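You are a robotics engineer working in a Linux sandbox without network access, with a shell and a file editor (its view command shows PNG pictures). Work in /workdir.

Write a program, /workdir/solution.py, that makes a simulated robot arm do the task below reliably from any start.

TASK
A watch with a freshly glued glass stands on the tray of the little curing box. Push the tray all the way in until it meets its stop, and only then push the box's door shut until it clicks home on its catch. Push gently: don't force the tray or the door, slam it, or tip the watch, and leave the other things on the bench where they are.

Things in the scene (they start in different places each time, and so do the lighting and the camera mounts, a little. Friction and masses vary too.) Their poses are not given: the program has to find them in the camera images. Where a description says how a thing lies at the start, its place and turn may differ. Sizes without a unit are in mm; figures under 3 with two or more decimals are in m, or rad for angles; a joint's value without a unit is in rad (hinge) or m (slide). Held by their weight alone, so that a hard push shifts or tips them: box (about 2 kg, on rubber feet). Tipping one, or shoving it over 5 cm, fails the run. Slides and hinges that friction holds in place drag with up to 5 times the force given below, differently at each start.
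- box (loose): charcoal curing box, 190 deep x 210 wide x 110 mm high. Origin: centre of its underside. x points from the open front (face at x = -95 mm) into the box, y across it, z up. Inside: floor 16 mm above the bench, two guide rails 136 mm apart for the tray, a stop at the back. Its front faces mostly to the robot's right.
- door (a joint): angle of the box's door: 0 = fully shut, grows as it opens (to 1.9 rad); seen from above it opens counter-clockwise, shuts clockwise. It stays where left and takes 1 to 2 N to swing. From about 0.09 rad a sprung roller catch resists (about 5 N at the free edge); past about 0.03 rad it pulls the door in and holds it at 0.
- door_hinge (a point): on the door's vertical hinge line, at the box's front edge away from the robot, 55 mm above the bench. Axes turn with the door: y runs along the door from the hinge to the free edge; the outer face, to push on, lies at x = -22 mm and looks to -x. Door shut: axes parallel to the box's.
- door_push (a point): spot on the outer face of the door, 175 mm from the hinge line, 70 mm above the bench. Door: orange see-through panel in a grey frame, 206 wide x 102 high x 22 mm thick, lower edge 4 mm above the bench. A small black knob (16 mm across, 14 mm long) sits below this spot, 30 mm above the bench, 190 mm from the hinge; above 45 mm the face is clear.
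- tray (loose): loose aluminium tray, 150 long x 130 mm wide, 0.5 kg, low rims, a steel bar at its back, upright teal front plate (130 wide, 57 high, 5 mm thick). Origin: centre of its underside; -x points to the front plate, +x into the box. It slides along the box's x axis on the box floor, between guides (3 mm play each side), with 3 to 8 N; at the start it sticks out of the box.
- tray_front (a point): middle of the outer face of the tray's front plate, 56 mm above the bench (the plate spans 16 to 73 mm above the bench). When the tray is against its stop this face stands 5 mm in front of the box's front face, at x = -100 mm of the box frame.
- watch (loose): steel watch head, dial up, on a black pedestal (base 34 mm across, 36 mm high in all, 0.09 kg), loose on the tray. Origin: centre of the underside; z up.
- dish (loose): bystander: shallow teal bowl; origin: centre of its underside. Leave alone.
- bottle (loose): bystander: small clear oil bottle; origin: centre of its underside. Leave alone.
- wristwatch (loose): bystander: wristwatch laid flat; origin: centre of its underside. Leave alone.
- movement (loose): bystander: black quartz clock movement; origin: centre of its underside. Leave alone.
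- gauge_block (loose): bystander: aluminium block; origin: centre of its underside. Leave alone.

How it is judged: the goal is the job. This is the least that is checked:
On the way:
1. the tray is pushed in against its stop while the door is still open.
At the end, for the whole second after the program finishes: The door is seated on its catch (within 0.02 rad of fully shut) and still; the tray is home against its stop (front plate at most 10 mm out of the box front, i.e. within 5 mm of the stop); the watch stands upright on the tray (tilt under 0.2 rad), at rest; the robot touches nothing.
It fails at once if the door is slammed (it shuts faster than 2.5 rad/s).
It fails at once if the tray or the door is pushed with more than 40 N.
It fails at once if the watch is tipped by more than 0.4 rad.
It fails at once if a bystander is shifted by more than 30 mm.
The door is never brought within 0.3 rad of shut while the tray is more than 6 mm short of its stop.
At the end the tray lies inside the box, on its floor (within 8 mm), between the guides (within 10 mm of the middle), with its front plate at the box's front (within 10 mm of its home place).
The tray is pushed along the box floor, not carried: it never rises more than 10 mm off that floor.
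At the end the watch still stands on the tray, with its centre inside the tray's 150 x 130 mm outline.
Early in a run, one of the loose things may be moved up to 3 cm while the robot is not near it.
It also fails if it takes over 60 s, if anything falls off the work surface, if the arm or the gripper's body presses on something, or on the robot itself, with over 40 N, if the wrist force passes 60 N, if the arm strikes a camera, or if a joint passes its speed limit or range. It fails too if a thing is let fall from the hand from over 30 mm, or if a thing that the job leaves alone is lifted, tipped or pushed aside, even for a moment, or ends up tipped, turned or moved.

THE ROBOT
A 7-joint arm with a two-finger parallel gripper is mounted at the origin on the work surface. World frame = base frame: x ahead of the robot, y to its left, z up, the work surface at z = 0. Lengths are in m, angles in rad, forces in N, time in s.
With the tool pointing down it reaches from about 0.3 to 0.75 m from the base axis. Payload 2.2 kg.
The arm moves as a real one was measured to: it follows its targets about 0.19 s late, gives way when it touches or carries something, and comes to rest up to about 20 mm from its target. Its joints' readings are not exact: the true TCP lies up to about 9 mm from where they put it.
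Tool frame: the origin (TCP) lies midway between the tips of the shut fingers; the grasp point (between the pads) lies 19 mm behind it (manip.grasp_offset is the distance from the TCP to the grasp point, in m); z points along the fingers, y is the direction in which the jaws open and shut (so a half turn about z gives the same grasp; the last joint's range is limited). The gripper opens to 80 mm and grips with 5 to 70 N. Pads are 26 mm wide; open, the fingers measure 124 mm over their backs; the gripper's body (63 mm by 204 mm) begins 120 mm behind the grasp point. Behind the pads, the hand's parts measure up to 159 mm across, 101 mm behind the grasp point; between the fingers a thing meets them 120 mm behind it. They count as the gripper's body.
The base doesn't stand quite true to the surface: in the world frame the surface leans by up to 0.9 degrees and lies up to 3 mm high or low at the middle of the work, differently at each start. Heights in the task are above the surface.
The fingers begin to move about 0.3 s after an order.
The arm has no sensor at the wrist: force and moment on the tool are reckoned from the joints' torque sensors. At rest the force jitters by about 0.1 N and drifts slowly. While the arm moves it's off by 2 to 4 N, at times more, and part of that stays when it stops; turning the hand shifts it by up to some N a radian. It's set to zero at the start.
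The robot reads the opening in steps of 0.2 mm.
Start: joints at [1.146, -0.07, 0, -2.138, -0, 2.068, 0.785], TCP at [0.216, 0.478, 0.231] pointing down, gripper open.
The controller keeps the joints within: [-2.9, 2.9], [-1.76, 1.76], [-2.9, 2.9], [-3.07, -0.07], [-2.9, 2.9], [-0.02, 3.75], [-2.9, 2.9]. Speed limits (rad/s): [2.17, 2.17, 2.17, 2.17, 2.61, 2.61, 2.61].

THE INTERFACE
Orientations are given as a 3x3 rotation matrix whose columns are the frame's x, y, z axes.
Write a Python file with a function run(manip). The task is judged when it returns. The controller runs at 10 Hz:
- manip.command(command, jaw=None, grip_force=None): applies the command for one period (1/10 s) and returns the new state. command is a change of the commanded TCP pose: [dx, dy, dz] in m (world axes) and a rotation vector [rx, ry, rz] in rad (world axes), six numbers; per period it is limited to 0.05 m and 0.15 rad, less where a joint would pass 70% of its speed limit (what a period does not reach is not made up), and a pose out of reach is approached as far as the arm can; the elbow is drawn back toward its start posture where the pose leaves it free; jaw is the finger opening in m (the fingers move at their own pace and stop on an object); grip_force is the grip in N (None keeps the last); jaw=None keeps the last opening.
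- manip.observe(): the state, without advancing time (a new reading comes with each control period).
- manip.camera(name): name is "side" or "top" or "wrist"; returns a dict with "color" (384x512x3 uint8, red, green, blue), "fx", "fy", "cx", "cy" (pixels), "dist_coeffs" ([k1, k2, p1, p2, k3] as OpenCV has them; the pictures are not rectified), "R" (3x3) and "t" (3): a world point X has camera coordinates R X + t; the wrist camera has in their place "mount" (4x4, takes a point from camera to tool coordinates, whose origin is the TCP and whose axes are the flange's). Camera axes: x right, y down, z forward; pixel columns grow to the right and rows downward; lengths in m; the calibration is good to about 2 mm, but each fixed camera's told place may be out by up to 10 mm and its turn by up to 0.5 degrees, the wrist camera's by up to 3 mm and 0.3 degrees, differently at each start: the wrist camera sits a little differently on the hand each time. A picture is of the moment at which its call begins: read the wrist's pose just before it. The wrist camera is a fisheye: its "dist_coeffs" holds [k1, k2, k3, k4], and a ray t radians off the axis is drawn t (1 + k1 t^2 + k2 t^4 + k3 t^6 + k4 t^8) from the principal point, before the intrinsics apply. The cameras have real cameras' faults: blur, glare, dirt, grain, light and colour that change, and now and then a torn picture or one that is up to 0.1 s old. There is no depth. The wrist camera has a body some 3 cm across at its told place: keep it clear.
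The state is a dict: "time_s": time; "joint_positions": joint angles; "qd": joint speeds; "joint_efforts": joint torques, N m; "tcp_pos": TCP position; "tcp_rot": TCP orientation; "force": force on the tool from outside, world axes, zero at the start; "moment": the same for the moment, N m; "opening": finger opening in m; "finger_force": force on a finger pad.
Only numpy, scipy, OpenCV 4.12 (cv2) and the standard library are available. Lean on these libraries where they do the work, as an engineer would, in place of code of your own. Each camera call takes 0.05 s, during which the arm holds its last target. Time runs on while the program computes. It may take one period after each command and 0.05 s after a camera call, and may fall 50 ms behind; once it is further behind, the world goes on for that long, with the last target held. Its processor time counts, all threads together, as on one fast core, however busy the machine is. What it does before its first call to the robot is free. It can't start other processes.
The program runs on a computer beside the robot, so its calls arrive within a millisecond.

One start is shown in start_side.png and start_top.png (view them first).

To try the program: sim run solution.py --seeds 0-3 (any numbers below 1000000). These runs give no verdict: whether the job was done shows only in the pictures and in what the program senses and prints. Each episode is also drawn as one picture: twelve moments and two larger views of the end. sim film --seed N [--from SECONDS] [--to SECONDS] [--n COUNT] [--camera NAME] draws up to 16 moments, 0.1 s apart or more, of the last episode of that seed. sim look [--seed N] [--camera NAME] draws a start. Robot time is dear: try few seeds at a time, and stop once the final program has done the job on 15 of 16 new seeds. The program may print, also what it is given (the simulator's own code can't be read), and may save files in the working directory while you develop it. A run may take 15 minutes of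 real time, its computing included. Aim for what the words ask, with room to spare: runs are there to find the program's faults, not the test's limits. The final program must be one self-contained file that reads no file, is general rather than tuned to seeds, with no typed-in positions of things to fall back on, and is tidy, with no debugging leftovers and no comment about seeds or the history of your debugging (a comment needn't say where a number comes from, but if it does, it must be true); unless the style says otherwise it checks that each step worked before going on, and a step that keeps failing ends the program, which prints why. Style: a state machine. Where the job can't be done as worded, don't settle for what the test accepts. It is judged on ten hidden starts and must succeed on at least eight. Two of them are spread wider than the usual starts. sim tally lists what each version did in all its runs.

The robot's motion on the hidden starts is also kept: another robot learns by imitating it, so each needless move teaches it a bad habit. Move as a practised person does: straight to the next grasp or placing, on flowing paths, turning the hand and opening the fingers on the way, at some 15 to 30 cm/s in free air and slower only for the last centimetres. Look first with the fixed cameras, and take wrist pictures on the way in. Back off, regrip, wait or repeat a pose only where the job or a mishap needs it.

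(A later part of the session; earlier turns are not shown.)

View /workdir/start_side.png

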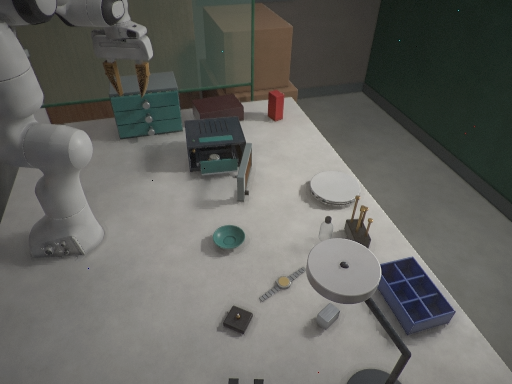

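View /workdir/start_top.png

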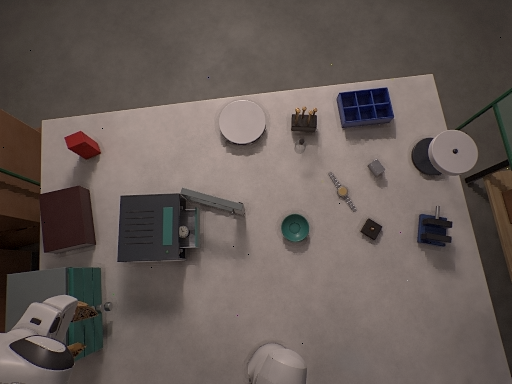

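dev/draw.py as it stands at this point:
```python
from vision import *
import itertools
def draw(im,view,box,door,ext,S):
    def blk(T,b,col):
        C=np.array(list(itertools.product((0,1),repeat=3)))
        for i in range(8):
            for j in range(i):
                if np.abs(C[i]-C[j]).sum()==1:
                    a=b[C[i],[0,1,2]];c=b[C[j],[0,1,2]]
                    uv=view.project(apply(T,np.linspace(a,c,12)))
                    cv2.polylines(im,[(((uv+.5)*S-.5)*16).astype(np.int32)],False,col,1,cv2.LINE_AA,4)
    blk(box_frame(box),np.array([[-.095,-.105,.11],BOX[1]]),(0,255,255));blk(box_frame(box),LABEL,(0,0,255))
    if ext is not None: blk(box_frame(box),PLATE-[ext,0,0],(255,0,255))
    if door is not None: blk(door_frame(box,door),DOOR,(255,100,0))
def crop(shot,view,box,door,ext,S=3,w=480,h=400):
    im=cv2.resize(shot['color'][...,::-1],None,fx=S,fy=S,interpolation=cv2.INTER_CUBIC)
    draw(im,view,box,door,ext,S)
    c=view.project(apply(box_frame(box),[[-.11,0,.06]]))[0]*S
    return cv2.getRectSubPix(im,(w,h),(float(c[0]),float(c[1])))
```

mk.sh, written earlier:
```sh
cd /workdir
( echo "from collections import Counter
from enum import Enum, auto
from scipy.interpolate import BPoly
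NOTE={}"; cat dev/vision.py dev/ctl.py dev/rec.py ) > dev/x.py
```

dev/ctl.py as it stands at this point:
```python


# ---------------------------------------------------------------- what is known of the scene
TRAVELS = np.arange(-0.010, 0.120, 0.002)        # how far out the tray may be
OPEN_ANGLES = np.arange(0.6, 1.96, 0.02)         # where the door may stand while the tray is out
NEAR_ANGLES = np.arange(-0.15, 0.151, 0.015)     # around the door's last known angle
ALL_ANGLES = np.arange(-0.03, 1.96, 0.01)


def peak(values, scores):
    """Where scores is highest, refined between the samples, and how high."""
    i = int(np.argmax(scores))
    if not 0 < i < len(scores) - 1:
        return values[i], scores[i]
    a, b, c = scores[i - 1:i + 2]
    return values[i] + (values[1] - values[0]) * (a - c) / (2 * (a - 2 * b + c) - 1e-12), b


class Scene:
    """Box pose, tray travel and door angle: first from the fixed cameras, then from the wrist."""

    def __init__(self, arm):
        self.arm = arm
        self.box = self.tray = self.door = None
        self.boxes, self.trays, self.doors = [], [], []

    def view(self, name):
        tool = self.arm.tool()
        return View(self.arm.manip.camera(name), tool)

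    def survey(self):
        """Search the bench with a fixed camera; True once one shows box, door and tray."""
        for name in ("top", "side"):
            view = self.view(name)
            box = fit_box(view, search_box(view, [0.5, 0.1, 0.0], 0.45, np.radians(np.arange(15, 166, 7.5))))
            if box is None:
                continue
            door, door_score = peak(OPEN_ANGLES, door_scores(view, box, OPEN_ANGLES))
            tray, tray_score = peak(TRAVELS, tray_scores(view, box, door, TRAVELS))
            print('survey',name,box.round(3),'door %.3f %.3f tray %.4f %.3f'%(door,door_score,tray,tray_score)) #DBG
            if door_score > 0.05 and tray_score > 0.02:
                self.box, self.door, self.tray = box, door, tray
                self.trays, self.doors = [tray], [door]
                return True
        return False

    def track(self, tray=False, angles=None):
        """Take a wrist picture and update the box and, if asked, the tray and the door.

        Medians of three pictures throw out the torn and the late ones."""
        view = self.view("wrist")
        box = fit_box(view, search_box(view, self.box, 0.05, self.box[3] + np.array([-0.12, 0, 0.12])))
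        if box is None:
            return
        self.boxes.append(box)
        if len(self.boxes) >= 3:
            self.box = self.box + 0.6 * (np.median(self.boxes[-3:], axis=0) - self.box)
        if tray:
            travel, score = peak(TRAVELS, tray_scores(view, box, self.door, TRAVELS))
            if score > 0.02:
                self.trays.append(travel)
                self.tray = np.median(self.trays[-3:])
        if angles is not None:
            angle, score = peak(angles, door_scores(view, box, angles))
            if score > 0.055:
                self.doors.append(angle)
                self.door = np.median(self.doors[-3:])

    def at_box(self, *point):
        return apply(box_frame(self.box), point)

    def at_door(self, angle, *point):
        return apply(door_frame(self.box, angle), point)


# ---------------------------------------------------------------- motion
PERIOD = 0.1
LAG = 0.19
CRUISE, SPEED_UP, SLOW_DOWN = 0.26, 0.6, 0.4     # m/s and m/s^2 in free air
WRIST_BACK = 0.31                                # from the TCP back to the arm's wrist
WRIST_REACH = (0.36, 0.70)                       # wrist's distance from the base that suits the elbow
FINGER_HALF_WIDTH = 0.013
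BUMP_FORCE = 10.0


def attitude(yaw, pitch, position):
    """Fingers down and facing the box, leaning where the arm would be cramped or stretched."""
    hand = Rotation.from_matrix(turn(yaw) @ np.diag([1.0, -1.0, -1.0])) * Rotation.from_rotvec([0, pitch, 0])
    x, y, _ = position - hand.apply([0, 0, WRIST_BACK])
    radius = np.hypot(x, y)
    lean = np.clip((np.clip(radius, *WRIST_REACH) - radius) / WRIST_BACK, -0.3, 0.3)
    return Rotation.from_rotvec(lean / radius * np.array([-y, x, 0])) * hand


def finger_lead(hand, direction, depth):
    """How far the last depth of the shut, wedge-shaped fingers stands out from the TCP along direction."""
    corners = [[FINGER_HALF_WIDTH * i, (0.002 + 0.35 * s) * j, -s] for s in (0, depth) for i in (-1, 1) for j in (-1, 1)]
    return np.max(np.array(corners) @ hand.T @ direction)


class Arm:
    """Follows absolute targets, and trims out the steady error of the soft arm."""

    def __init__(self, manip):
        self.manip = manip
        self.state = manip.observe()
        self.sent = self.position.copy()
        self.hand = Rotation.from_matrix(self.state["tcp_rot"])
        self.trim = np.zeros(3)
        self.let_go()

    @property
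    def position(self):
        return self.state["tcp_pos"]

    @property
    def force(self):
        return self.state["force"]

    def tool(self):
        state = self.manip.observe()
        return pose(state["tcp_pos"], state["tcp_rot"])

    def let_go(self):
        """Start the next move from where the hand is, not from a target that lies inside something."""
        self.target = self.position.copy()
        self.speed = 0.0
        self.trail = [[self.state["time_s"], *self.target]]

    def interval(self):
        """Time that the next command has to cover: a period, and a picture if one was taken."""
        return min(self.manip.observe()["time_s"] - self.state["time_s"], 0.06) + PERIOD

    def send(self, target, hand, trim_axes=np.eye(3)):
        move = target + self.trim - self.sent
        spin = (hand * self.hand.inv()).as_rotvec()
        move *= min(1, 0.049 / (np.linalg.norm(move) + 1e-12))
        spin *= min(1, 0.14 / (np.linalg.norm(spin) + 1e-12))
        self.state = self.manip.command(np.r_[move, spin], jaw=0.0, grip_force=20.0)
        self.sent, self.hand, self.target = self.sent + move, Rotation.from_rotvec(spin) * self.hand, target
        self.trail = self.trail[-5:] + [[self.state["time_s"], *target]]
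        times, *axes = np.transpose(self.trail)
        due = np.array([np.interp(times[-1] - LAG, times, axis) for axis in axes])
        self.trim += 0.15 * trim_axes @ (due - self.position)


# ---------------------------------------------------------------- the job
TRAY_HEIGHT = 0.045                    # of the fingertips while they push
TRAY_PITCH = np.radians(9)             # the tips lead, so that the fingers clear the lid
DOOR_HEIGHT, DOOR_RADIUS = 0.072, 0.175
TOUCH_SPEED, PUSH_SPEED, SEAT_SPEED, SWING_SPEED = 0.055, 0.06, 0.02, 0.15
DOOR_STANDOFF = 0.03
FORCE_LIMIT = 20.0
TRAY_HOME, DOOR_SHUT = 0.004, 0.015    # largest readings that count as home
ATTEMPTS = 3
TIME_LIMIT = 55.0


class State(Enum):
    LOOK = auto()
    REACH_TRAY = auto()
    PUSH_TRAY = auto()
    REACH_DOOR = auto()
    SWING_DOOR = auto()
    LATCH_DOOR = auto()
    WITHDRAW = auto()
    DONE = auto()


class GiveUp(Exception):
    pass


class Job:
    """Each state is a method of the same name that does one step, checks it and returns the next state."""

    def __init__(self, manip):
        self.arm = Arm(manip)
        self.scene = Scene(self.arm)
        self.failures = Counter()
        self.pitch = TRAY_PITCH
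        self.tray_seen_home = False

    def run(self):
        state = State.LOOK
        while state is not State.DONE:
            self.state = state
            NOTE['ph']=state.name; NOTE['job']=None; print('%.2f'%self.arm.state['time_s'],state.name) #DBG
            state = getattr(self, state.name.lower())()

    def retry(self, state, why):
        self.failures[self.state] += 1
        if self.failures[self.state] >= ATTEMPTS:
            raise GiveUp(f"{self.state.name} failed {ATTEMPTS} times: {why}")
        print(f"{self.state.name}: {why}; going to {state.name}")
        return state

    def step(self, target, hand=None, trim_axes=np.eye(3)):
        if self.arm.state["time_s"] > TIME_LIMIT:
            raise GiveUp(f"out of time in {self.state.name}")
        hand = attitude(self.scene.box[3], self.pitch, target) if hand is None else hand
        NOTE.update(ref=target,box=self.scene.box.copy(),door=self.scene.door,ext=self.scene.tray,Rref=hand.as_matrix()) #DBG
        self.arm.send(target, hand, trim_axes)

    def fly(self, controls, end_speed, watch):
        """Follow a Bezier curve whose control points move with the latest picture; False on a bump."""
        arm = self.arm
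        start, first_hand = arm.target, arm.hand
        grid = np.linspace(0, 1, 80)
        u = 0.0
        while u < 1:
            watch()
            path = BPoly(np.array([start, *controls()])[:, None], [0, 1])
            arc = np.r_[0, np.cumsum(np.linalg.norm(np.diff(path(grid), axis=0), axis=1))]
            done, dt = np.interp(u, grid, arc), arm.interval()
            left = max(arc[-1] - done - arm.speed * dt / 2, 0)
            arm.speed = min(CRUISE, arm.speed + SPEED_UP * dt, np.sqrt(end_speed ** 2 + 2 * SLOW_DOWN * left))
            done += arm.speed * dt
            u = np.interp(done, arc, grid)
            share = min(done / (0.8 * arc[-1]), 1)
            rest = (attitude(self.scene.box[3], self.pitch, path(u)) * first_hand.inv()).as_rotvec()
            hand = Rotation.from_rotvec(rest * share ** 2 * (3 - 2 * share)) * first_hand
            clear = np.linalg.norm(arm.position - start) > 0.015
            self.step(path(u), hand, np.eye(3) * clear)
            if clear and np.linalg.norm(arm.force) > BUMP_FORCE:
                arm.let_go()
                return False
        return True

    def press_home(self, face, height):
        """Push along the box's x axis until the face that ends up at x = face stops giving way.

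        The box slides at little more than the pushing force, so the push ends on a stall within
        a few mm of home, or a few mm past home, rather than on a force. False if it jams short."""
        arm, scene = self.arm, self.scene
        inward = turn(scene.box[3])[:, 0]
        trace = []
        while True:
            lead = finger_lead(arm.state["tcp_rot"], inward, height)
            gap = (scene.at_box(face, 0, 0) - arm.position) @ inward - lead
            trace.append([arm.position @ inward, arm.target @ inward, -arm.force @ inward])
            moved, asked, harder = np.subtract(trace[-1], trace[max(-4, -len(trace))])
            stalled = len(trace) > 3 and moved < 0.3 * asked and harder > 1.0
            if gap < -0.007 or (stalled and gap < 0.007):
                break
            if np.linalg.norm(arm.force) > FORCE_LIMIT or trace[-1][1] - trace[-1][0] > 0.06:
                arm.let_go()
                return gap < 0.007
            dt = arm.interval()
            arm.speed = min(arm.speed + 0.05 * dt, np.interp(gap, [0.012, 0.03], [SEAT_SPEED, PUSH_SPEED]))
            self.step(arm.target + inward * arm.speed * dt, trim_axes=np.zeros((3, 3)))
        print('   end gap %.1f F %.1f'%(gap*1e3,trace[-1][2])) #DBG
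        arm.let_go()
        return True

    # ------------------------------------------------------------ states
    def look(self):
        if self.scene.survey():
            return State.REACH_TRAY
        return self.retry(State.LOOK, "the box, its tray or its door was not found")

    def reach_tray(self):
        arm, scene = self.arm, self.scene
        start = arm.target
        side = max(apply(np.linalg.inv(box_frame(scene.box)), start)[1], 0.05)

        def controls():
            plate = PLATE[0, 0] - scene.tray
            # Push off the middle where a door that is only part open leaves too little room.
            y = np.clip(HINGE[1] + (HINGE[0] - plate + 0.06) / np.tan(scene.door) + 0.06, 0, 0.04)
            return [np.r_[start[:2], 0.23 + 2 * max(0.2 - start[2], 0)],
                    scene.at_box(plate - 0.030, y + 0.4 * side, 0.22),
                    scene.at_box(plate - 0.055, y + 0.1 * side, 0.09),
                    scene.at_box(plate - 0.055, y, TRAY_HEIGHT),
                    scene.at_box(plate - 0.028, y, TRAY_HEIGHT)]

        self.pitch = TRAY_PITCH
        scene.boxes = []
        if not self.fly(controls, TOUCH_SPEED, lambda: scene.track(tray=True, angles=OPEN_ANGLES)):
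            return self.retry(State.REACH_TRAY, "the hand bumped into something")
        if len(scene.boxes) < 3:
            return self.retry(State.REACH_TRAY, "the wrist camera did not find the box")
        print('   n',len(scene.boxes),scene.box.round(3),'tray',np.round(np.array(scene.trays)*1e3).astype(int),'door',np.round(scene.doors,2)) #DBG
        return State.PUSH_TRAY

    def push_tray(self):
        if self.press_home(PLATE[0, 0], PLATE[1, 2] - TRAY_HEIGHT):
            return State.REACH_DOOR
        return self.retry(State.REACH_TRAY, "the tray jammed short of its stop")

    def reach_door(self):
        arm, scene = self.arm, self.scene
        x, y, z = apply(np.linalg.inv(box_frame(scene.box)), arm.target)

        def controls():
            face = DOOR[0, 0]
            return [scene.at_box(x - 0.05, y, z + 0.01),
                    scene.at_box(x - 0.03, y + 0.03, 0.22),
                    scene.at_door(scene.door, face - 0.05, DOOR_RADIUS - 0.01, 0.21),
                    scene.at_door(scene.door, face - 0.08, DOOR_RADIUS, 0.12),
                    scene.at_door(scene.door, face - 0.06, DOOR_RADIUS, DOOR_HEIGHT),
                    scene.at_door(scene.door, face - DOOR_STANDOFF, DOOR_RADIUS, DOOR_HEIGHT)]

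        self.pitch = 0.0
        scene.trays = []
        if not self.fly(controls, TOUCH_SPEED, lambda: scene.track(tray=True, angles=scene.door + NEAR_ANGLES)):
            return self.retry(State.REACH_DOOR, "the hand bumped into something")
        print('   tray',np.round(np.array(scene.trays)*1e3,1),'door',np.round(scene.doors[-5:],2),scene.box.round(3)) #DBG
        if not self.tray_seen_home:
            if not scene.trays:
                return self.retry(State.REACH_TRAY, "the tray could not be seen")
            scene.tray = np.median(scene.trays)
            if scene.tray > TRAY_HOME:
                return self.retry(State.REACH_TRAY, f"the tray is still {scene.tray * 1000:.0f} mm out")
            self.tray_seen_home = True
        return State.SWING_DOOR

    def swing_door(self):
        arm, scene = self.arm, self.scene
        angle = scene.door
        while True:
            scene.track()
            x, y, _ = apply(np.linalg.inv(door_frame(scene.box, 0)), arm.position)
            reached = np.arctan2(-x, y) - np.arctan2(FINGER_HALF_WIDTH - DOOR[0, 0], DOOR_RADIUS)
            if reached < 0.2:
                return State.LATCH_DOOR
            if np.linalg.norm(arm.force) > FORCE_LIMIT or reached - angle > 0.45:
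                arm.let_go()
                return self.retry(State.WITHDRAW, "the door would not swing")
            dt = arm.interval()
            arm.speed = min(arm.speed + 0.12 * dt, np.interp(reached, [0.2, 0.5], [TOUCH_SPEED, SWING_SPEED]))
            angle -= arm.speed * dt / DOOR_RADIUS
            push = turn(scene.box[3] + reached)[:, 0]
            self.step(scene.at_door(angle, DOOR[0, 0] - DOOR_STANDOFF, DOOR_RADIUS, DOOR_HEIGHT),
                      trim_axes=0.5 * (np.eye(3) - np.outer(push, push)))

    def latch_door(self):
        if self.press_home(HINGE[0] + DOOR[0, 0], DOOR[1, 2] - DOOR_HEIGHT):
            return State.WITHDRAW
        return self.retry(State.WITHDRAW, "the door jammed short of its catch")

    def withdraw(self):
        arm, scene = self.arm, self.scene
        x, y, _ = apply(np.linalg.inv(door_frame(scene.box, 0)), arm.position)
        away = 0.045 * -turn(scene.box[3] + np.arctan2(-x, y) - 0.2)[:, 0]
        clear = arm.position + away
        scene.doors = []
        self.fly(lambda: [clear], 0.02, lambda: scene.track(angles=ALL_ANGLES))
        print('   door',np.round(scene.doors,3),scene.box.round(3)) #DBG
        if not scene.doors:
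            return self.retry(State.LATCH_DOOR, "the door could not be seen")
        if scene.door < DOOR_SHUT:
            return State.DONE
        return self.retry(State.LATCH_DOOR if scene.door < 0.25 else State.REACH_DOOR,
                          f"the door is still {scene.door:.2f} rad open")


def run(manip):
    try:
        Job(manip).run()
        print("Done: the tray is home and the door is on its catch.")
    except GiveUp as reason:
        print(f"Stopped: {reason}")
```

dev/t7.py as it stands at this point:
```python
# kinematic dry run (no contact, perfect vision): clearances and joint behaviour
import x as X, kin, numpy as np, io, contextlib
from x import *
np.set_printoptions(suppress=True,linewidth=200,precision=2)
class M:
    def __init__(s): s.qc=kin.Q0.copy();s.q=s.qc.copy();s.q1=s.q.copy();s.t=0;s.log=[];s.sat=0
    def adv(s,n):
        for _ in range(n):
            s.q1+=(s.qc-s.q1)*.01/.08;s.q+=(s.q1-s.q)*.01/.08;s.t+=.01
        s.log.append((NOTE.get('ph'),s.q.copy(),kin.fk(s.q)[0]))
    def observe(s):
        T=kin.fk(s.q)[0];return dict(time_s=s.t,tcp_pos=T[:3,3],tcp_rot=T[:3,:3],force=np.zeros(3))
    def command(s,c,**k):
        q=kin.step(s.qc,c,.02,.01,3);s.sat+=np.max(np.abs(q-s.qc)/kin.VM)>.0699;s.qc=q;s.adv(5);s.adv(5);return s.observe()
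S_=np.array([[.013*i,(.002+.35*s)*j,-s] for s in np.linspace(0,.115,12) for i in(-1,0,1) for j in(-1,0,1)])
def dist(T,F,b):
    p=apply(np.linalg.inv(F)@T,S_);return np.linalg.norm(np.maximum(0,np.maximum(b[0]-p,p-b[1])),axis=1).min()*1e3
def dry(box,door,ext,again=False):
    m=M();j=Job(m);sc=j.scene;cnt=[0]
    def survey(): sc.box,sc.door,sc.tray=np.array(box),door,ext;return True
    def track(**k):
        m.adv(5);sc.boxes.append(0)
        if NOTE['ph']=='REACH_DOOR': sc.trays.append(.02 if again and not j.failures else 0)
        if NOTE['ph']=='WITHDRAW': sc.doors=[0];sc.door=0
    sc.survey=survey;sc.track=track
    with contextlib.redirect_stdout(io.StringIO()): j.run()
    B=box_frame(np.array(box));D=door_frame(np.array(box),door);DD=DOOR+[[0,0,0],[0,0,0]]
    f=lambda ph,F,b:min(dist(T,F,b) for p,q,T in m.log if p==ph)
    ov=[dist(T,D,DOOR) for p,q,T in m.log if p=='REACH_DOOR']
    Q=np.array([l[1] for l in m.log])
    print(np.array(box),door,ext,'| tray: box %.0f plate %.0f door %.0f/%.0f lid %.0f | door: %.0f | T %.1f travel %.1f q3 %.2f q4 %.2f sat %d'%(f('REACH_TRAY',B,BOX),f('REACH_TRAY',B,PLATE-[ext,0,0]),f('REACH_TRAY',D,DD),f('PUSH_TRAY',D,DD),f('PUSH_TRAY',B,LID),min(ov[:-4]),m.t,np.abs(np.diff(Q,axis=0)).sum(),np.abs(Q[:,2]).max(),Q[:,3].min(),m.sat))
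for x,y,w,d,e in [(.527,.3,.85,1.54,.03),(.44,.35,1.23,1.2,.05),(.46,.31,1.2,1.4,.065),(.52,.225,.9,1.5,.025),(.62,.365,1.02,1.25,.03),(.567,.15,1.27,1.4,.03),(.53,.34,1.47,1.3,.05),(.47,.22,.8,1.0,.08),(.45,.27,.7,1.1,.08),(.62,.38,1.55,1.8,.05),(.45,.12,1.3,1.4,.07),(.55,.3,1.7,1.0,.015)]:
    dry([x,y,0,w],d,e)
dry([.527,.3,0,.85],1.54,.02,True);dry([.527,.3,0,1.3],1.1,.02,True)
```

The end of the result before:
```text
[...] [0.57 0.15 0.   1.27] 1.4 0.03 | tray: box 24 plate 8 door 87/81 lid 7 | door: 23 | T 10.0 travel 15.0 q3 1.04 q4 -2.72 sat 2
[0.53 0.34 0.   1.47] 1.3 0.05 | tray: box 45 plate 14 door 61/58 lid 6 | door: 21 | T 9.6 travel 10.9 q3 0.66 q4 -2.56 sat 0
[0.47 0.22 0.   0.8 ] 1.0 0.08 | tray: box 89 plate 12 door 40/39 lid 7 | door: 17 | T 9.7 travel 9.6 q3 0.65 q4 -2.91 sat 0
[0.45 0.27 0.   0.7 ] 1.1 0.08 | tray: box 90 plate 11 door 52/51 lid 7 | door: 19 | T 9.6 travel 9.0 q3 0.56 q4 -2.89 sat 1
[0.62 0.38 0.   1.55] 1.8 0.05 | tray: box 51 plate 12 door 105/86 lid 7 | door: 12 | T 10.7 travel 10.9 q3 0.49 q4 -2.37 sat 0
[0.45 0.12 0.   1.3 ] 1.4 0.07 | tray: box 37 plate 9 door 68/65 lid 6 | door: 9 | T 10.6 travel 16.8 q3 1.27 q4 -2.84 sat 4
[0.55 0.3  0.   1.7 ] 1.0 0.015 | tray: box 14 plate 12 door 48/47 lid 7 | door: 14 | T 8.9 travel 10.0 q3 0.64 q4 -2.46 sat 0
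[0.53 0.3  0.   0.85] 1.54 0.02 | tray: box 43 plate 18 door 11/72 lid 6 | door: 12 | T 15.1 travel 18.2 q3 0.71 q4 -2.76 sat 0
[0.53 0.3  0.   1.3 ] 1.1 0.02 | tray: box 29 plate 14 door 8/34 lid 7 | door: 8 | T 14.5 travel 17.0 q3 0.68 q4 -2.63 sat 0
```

```bash
cd /workdir; python3 - <<'E'
s=open('dev/ctl.py').read()
def rep(a,b):
    global s
    assert a in s,a
    s=s.replace(a,b)
rep("scene.at_box(plate - 0.030, y + 0.4 * side, 0.22)","scene.at_box(plate - 0.060, y + 0.4 * side, 0.24)")
rep("scene.at_box(plate - 0.055, y + 0.1 * side, 0.09)","scene.at_box(plate - 0.060, y + 0.1 * side, 0.10)")
rep("scene.at_box(x - 0.03, y + 0.03, 0.22)","scene.at_box(x - 0.03, y + 0.03, 0.23)")
rep("DOOR_RADIUS - 0.01, 0.21)","DOOR_RADIUS - 0.01, 0.23)")
rep("face - 0.08, DOOR_RADIUS, 0.12","face - 0.09, DOOR_RADIUS, 0.13")
rep("np.r_[start[:2], 0.23 + 2 * max(0.2 - start[2], 0)]","np.r_[start[:2], 0.23 + 3 * max(0.2 - start[2], 0)]")
rep("DOOR_STANDOFF = 0.03","DOOR_STANDOFF = 0.032")
open('dev/ctl.py','w').write(s)
s=open('dev/t7.py').read()
s=s.replace("for x,y,w,d,e in","    print('      ',np.round(ov[::2]).astype(int))\nfor x,y,w,d,e in")
open('dev/t7.py','w').write(s)
E
sh dev/mk.sh; cd dev; OMP_NUM_THREADS=1 python3 t7.py
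```

```text
[0.53 0.3  0.   0.85] 1.54 0.03 | tray: box 55 plate 20 door 90/83 lid 7 | door: 27 | T 9.5 travel 11.0 q3 0.73 q4 -2.77 sat 0
       [ 84  90  96 101 104 104  99  88  79  72  64  59  54  43  37  36  32  27  20  16]
[0.44 0.35 0.   1.23] 1.2 0.05 | tray: box 65 plate 15 door 49/47 lid 7 | door: 26 | T 9.3 travel 10.9 q3 0.72 q4 -2.83 sat 0
       [68 72 76 79 82 81 76 68 64 62 60 54 45 36 33 30 23 17]
[0.46 0.31 0.   1.2 ] 1.4 0.065 | tray: box 70 plate 12 door 67/65 lid 6 | door: 22 | T 10.2 travel 12.5 q3 0.81 q4 -2.84 sat 0
       [77 81 85 89 93 92 88 78 71 66 61 57 50 39 35 34 28 22 16 13]
[0.52 0.23 0.   0.9 ] 1.5 0.025 | tray: box 47 plate 17 door 85/81 lid 7 | door: 26 | T 9.7 travel 12.8 q3 0.89 q4 -2.83 sat 0
       [ 83  88  94  99 102 102  96  86  77  70  63  59  52  41  36  36  31  26  19  15]
[0.62 0.36 0.   1.02] 1.25 0.03 | tray: box 55 plate 20 door 60/58 lid 5 | door: 18 | T 9.4 travel 8.9 q3 0.47 q4 -2.45 sat 0
       [72 76 80 83 86 85 81 73 67 63 60 55 46 36 33 31 24 18 13 11]
[0.57 0.15 0.   1.27] 1.4 0.03 | tray: box 35 plate 11 door 92/85 lid 4 | door: 20 | T 10.2 travel 15.7 q3 1.08 q4 -2.72 sat 3
       [ 90 101 111 117 120 119 113 100  90  80  70  65  57  44  35  31  27  20  15  11]
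[0.53 0.34 0.   1.47] 1.3 0.05 | tray: box 58 plate 13 door 58/57 lid 7 | door: 19 | T 9.9 travel 11.3 q3 0.69 q4 -2.57 sat 0
       [72 76 79 83 85 85 81 72 67 63 60 56 48 38 35 32 25 19 13 11]
[0.47 0.22 0.   0.8 ] 1.0 0.08 | tray: box 95 plate 14 door 40/39 lid 7 | door: 24 | T 9.7 travel 10.0 q3 0.67 q4 -2.90 sat 0
       [87 90 93 95 96 93 87 76 69 64 60 54 43 32 30 27 21 16]
[0.45 0.27 0.   0.7 ] 1.1 0.08 | tray: box 91 plate 12 door 52/51 lid 7 | door: 17 | T 9.8 travel 9.3 q3 0.57 q4 -2.88 sat 1
       [86 89 92 94 95 93 87 77 70 65 60 53 44 33 31 29 23 17 12 10]
[0.62 0.38 0.   1.55] 1.8 0.05 | tray: box 63 plate 13 door 106/87 lid 7 | door: 9 | T 10.8 travel 11.2 q3 0.53 q4 -2.38 sat 0
       [ 87  92  98 104 106 106 101  91  83  75  67  61  55  47  39  35  29  21  12   6   3]
[0.45 0.12 0.   1.3 ] 1.4 0.07 | tray: box 50 plate 11 door 69/66 lid 7 | door: 5 | T 10.9 travel 17.3 q3 1.29 q4 -2.83 sat 5
       [78 83 88 92 94 93 89 79 72 66 59 55 49 42 34 22  9  5  0  0]
[0.55 0.3  0.   1.7 ] 1.0 0.015 | tray: box 25 plate 11 door 46/45 lid 6 | door: 22 | T 9.1 travel 10.4 q3 0.67 q4 -2.46 sat 0
       [60 63 65 67 68 67 63 58 57 59 57 49 40 33 30 25 18 13]
[0.53 0.3  0.   0.85] 1.54 0.02 | tray: box 45 plate 20 door 14/73 lid 6 | door: 16 | T 15.7 travel 19.5 q3 0.72 q4 -2.76 sat 0
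       [ 84  90  95 100 104 103  98  88  79  72  64  59  54  43  38  36  32  27  20  16  74  75  79  82  85  82  76  71  66  63  62  55  48  43  40  37  31  23  19]
[0.53 0.3  0.   1.3 ] 1.1 0.02 | tray: box 39 plate 15 door 11/34 lid 7 | door: 12 | T 15.0 travel 18.4 q3 0.71 q4 -2.64 sat 0
       [62 65 68 71 73 73 68 62 60 60 58 51 41 34 32 27 20 14 54 54 54 55 57 56 54 54 57 61 58 51 44 38 35 29 22 16]
```

```bash
cd /workdir; sed -i 's/y + 0.03, 0.23)/y + 0.03, 0.21)/; s/DOOR_RADIUS - 0.01, 0.23)/DOOR_RADIUS - 0.01, 0.21)/' dev/ctl.py; sh dev/mk.sh; sim run dev/x.py --seeds 1-3;  sim run dev/x.py --seeds 22-22
```

```text
seed 1: ran (11.55 s)
  peaks (forces smoothed over 0.04 s; joint_speed as a share of its limit): {'wrist_N': 6.84, 'joint_speed': 0.44}
  printed:
    0.00 LOOK
    survey top [0.528 0.341 0.    1.465] door 1.340 0.110 tray 0.0493 0.079
    0.00 REACH_TRAY
       n 17 [0.539 0.326 0.003 1.474] tray [49 53 53 52 52 52 51 51 52 52 51 51 51 52 51 51 51 51] door [1.34 1.82 1.81 1.82 1.33 1.34 1.34 1.78 1.36 1.35 1.35 1.35 1.34 1.34
     1.35 1.35 1.35 1.35]
    2.60 PUSH_TRAY
       end gap -1.9 F 3.8
    4.60 REACH_DOOR
       tray [ 1.7 -0.3  0.1  0.4  0.2  0.6  0.6  1.3] door [1.35 1.35 1.32 1.33 1.32] [5.380e-01 3.220e-01 1.000e-03 1.477e+00]
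    6.40 SWING_DOOR
    8.35 LATCH_DOOR
       end gap -3.9 F 4.8
    9.50 WITHDRAW
       door [-0.012 -0.013 -0.013 -0.014] [0.539 0.329 0.006 1.475]
    Done: the tray is home and the door is on its catch.
    log 17257
seed 2: ran (10.5 s)
  peaks (forces smoothed over 0.04 s; joint_speed as a share of its limit): {'wrist_N': 8.15, 'joint_speed': 0.33}
  printed:
    0.00 LOOK
    survey top [0.517 0.383 0.    0.91 ] door 1.468 0.096 tray 0.0361 0.063
    0.00 REACH_TRAY
       n 13 [0.511 0.377 0.009 0.916] tray [36 35 35 35 35 35 35 36 36 36 36 35 35 35] door [1.47 1.42 1.41 1.42 1.42 1.42 1.43 1.43 1.43 1.43 1.43]
    2.00 PUSH_TRAY
       end gap -2.5 F 6.1
    3.70 REACH_DOOR
       tray [ 0.7 -0.1 -0.1  0.8  1.7] door [1.43 1.43 1.43 1.44 1.45] [0.51  0.373 0.006 0.925]
    5.50 SWING_DOOR
    7.60 LATCH_DOOR
       end gap -3.8 F 7.4
    8.45 WITHDRAW
       door [-0.005 -0.005 -0.008 -0.006] [0.511 0.379 0.01  0.917]
    Done: the tray is home and the door is on its catch.
    log 38764
seed 3: ran (10.6 s)
  peaks (forces smoothed over 0.04 s; joint_speed as a share of its limit): {'wrist_N': 8.91, 'joint_speed': 0.34}
  printed:
    0.00 LOOK
    survey top [0.439 0.349 0.    1.23 ] door 1.260 0.110 tray 0.0476 0.063
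    0.00 REACH_TRAY
       n 14 [0.444 0.355 0.005 1.239] tray [48 49 49 48 48 49 50 49 49 49 49 50 49 49 49] door [1.26 1.22 1.22 1.23 1.23 1.23 1.23 1.23 1.23 1.23 1.23]
    2.15 PUSH_TRAY
       end gap -0.8 F 6.1
    4.05 REACH_DOOR
       tray [4.1 1.1 1.2 1.2 0.6 0.9 0.9 0.9 1.8] door [1.23 1.25 1.26 1.25 1.23] [ 4.420e-01  3.530e-01 -1.000e-03  1.247e+00]
    5.85 SWING_DOOR
    7.80 LATCH_DOOR
       end gap -2.0 F 8.6
    8.55 WITHDRAW
       door [-0.006 -0.006 -0.007 -0.008] [0.444 0.358 0.005 1.237]
    Done: the tray is home and the door is on its catch.
    log 16046
seed 1 drawn, picture: /workdir/pics/film_29_1.png
seed 2 drawn, picture: /workdir/pics/film_29_2.png
seed 3 drawn, picture: /workdir/pics/film_29_3.png
3 run
seed 22: ran (11.35 s)
  peaks (forces smoothed over 0.04 s; joint_speed as a share of its limit): {'wrist_N': 7.72, 'joint_speed': 0.54}
  printed:
    0.00 LOOK
    survey top [0.567 0.153 0.    1.27 ] door 1.391 0.119 tray 0.0243 0.039
    0.00 REACH_TRAY
       n 17 [5.740e-01 1.530e-01 1.000e-03 1.281e+00] tray [24 35 33 30 27 28 27 28 26 26 26 26 25 25 26 26] door [1.39 1.4  1.41 1.41 1.41 1.41 1.41]
    3.05 PUSH_TRAY
       end gap 0.1 F 4.8
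    4.55 REACH_DOOR
       tray [ 2.  -1.4  5.7  5.5] door [1.41 1.4  1.4  1.4  1.38] [ 0.571  0.15  -0.003  1.288]
    6.35 SWING_DOOR
    8.45 LATCH_DOOR
       end gap -3.0 F 6.6
    9.30 WITHDRAW
       door [ 0.     0.001 -0.002 -0.001] [0.574 0.155 0.003 1.283]
    Done: the tray is home and the door is on its catch.
    log 6109
seed 22 drawn, picture: /workdir/pics/film_30_22.png
1 run
```

```bash
cd /workdir; cat > dev/t8.py <<'E'
import pickle,sys
from draw import *
np.set_printoptions(suppress=True,linewidth=200,precision=3)
E=np.arange(-.01,.12,.002);t=[]
for key in sys.argv[1:]:
  log,shots=pickle.load(open(f'data/r{key}.pkl','rb'));print(key)
  for nm,st,c,n in shots:
    if nm!='wrist' or n.get('ph')!='REACH_DOOR': continue
    v=View(c,pose(st['tcp_pos'],st['tcp_rot']));b=fit_box(v,search_box(v,n['box'],.04,[n['box'][3]]))
    if b is None: print(round(st['time_s'],2),'none',v.q if hasattr(v,'q') else '');continue
    s=tray_scores(v,b,n['door'],E);print('%.2f'%st['time_s'],(apply(np.linalg.inv(box_frame(b)),v.eye)*1e3).round(),np.round(v.q,2),round(E[s.argmax()]*1e3),s[2:11])
    if key==sys.argv[1]:
        im=cv2.resize(c['color'][...,::-1],None,fx=4,fy=4,interpolation=cv2.INTER_CUBIC);draw(im,v,b,None,0,4)
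        u=v.project(apply(box_frame(b),[[-.09,0,.08]]))[0]*4;t.append(cv2.getRectSubPix(im,(640,400),(float(u[0]),float(u[1]))))
t=t[-9:];cv2.imwrite('dev/a.png',np.vstack([np.hstack(t[j:j+3]) for j in (0,3,6)]))
E
python3 dev/t8.py 6109 16046 17257
```

View /workdir/dev/a.png

View /workdir/pics/film_30_22.png

```text
6109
4.55 [-61. -13. 231.] [1. 1.] 6 [0.    0.    0.    0.    0.    0.    0.003 0.002 0.001]
4.70 [-60. -13. 230.] [1. 1.] 6 [ 0.     0.     0.     0.     0.     0.     0.003  0.002 -0.001]
4.85 [-67. -16. 230.] [1.   0.98] 4 [0.    0.    0.    0.    0.    0.006 0.003 0.    0.   ]
5.00 [-81. -22. 236.] [1.   0.99] 2 [ 0.     0.    -0.001 -0.     0.009  0.007  0.002 -0.001  0.003]
5.15 [-93. -27. 259.] [1.   0.99] 2 [ 0.    -0.013 -0.006  0.016  0.032  0.016 -0.01  -0.024 -0.018]
5.30 [-105.  -38.  295.] [1. 1.] -2 [-0.003  0.006  0.021  0.017  0.005 -0.003 -0.005 -0.005 -0.006]
5.45 [-121.  -55.  328.] [1. 1.] -6 [ 0.016  0.009 -0.003  0.     0.006  0.006  0.006  0.003 -0.007]
5.60 [-139.  -76.  352.] [1. 1.] 8 [-0.002 -0.016 -0.017 -0.005  0.006  0.009  0.012  0.012  0.008]
5.75 [-158. -102.  361.] [1. 1.] 8 [-0.012 -0.013 -0.002  0.007  0.005  0.004  0.009  0.012  0.009]
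5.90 [-180. -131.  350.] [1. 1.] 6 [-0.006  0.     0.002  0.004  0.008  0.015  0.02   0.019  0.012]
6.05 [-196. -150.  317.] [1. 1.] 6 [0.005 0.009 0.005 0.004 0.013 0.027 0.031 0.023 0.011]
6.20 [-204. -155.  278.] [1. 1.] 6 [ 0.017  0.008 -0.008 -0.006  0.013  0.033  0.037  0.026  0.01 ]
16046
4.05 [-61.  -7. 235.] [0.9  0.81] 4 [0.    0.    0.    0.    0.    0.009 0.006 0.001 0.   ]
4.20 [-61.  -7. 234.] [0.9  0.81] 4 [ 0.     0.     0.     0.     0.     0.007  0.006  0.001 -0.001]
4.35 [-66. -13. 234.] [0.9  0.83] 4 [ 0.     0.     0.     0.     0.     0.02   0.004 -0.    -0.   ]
4.50 [-75. -19. 238.] [0.9  0.83] 2 [ 0.     0.     0.     0.002  0.017  0.006  0.001 -0.001  0.001]
4.65 [-85. -24. 260.] [1.   0.87] 2 [ 0.     0.    -0.007  0.021  0.021  0.01   0.014 -0.014 -0.034]
4.80 [-100.  -32.  295.] [1.   0.91] 2 [-0.019 -0.014  0.008  0.038  0.042  0.004 -0.025 -0.026 -0.013]
4.95 [-121.  -47.  326.] [1.   0.93] 2 [ 0.006  0.013  0.016  0.029  0.031  0.01  -0.008 -0.013 -0.014]
5.10 [-145.  -69.  346.] [1.   0.96] 0 [-0.     0.001  0.02   0.037  0.033  0.012 -0.003 -0.006 -0.005]
5.25 [-171.  -92.  350.] [1.  0.9] 0 [-0.007  0.005  0.025  0.04   0.039  0.021  0.003 -0.004 -0.005]
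5.40 [-196. -112.  337.] [1.   0.89] 0 [ 0.004  0.016  0.033  0.048  0.047  0.033  0.016  0.004 -0.002]
5.55 [-212. -123.  310.] [1.   0.98] 0 [ 0.007  0.02   0.038  0.053  0.052  0.034  0.012 -0.001 -0.004]
5.70 [-214. -124.  281.] [1. 1.] 2 [ 0.01   0.017  0.03   0.051  0.062  0.046  0.019  0.002 -0.004]
17257
4.60 [-60. -11. 233.] [1.   0.92] 6 [ 0.     0.     0.     0.     0.     0.     0.007  0.003 -0.001]
4.75 [-59. -11. 233.] [1.   0.93] 6 [0.    0.    0.    0.    0.    0.    0.007 0.004 0.   ]
4.90 [-66. -15. 233.] [1.   0.91] 6 [0.    0.    0.    0.    0.    0.005 0.006 0.001 0.   ]
5.05 [-78. -22. 238.] [1.   0.91] 2 [ 0.     0.     0.     0.007  0.012  0.003 -0.    -0.002 -0.004]
5.20 [-90. -28. 259.] [1.   0.92] 2 [ 0.    -0.025  0.007  0.032  0.049  0.017 -0.029 -0.038 -0.016]
5.35 [-103.  -38.  294.] [1.   0.98] 0 [-0.031 -0.001  0.046  0.065  0.033 -0.014 -0.027 -0.015 -0.006]
5.50 [-120.  -54.  327.] [1. 1.] 0 [ 0.007  0.023  0.037  0.059  0.043  0.012 -0.004 -0.018 -0.022]
5.65 [-140.  -75.  349.] [1. 1.] 0 [ 0.006  0.014  0.044  0.069  0.058  0.033  0.015 -0.004 -0.023]
5.80 [-161.  -99.  357.] [1.   0.98] 0 [-0.002  0.025  0.061  0.077  0.066  0.045  0.023  0.001 -0.019]
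5.95 [-182. -125.  344.] [1.   0.89] 0 [ 0.01   0.037  0.062  0.077  0.073  0.054  0.032  0.01  -0.009]
6.10 [-200. -142.  310.] [1. 1.] 0 [ 0.027  0.041  0.057  0.067  0.064  0.05   0.031  0.012 -0.004]
6.25 [-208. -147.  274.] [1. 1.] 2 [ 0.028  0.036  0.049  0.063  0.065  0.051  0.029  0.009 -0.007]
```

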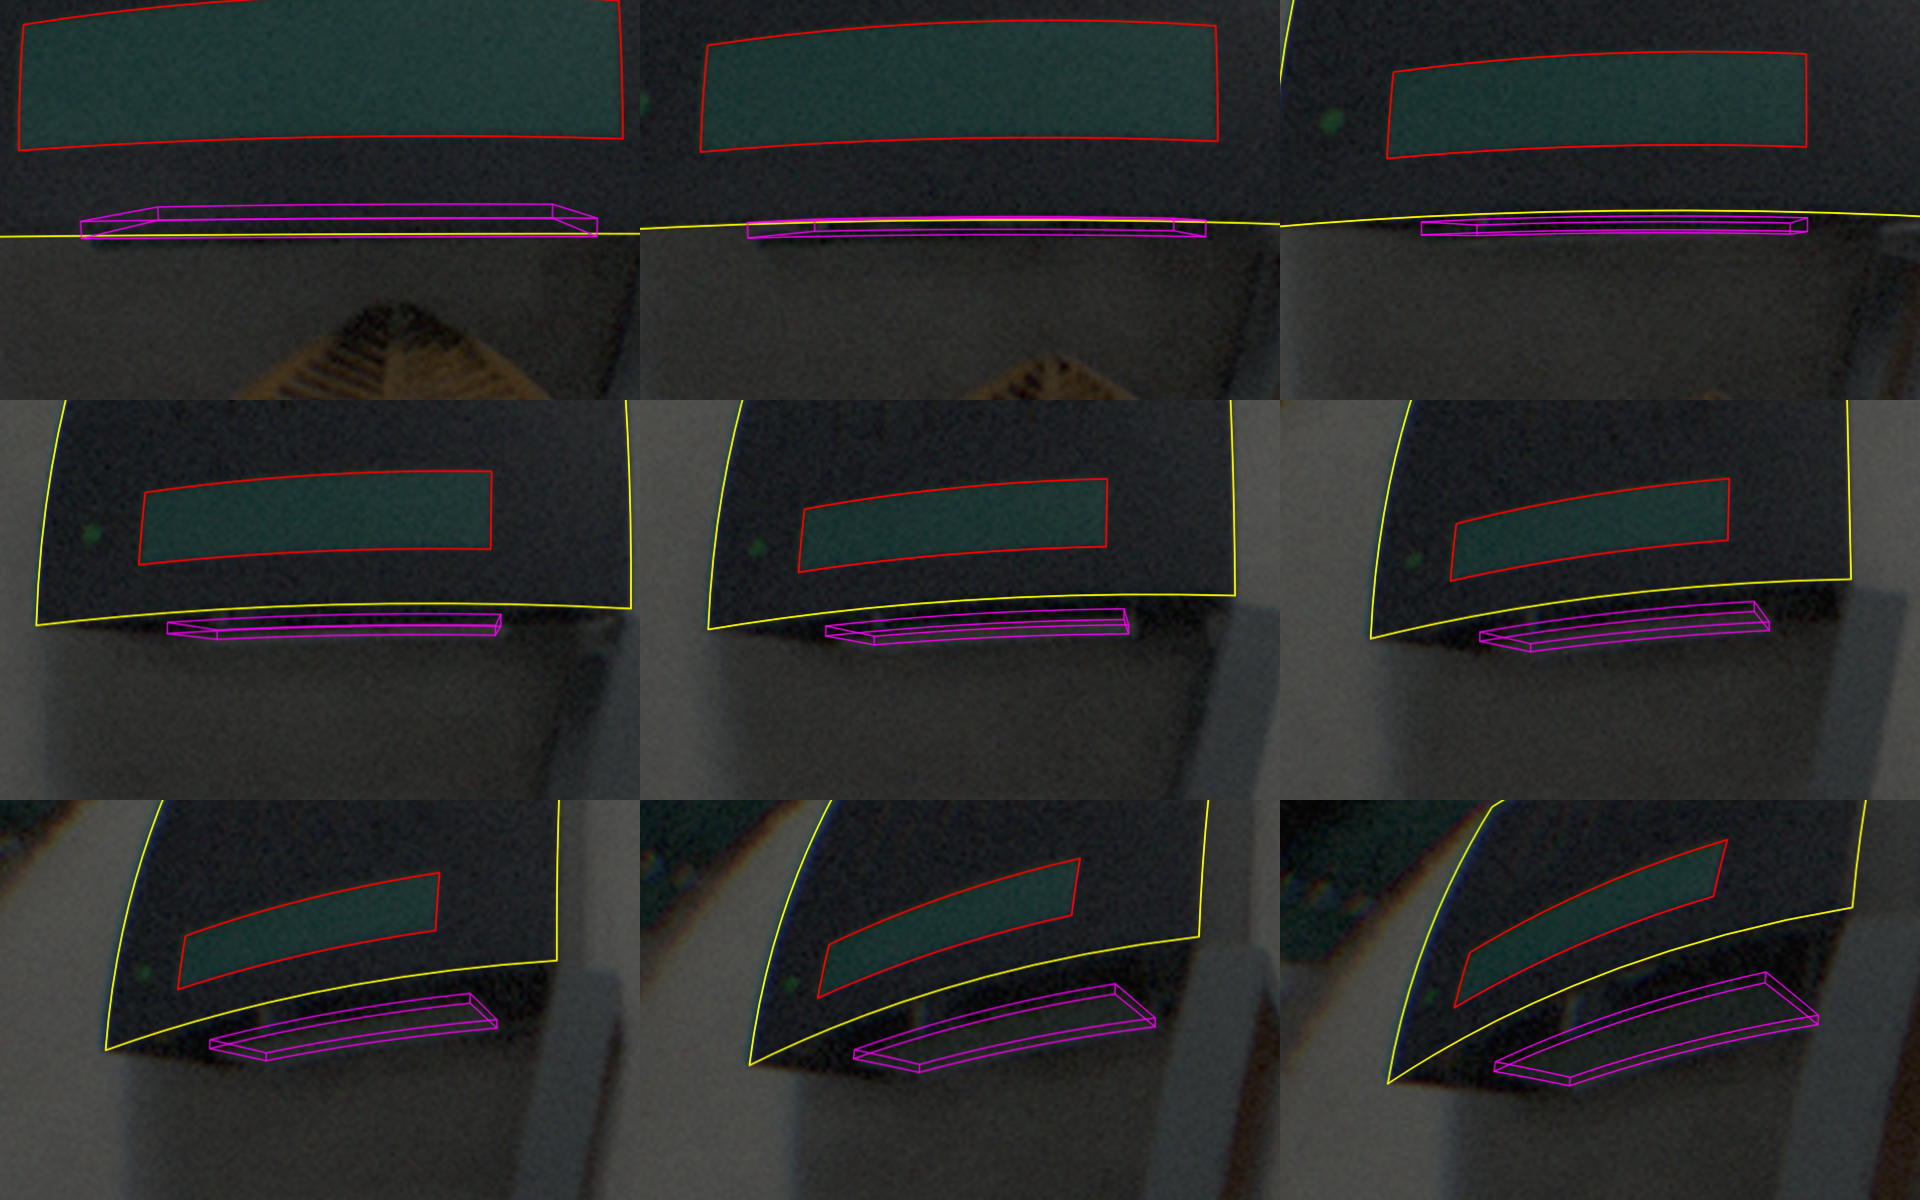

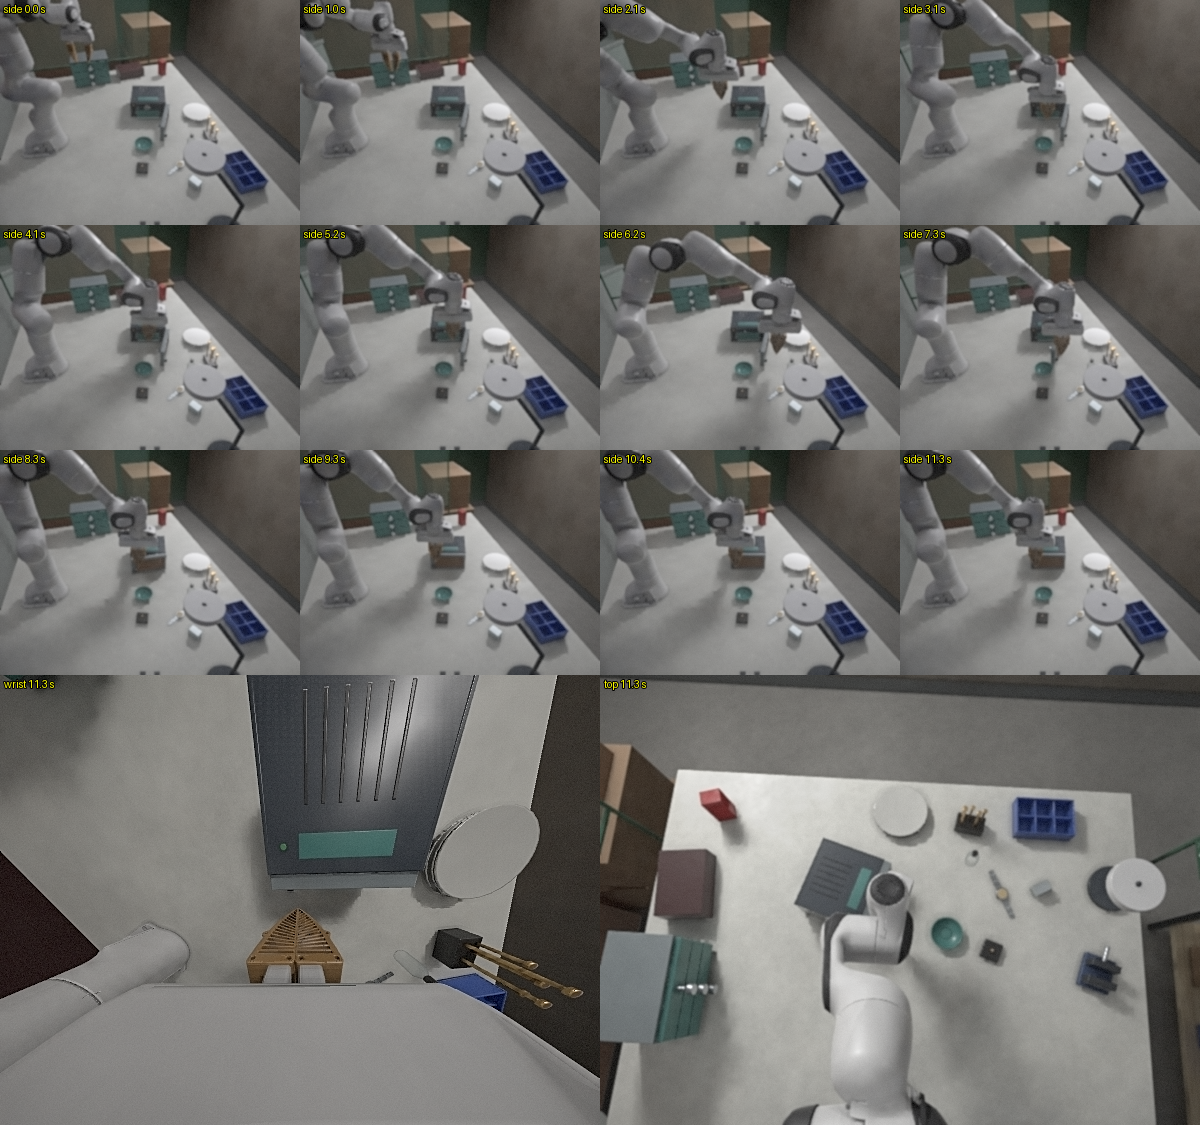

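```bash
cd /workdir; cat > dev/t9.py <<'E'
import pickle,cv2,numpy as np
for name in ('wrist','top','side'):
  out=[]
  for i in range(0,24,2):
    c=pickle.load(open(f'data/g{i}.pkl','rb'))[name];im=np.mean([x['color'] for x in c],0).astype(np.float32)
    hp=cv2.GaussianBlur(im,(0,0),1)-cv2.GaussianBlur(im,(0,0),3);r=[]
    for ch in (0,2):
        S=np.arange(-.015,.0151,.0005);sc=[]
        for s in S:
            M=cv2.getRotationMatrix2D((255.5,191.5),0,1+s);w=cv2.warpAffine(hp[...,ch],M,(512,384),flags=cv2.INTER_CUBIC)[10:-10,10:-10];g=hp[10:-10,10:-10,1]
            sc.append((w*g).sum()/np.sqrt((w*w).sum()))
        r.append(round(S[np.argmax(sc)]*1e3,1))
    out.append(r)
  print(name,np.array(out).T)
E
python3 dev/t9.py
```

```text
wrist [[-7.  -7.  -7.  -6.5 -7.  -6.5 -6.5 -6.5 -7.5 -7.  -7.  -7. ]
 [ 8.   7.5  8.   8.   8.   8.   8.   8.   8.   8.   8.   8. ]]
top [[0.  0.  0.  0.  0.  0.  0.  0.  0.  0.  0.  0. ]
 [1.  1.  1.  0.5 0.5 1.  1.  1.  1.  1.  1.  0.5]]
side [[0.  0.  0.  0.  0.  0.  0.  0.  0.  0.  0.  0. ]
 [0.5 0.5 0.5 0.5 0.5 0.5 0.5 1.  0.5 0.5 0.5 1. ]]
```

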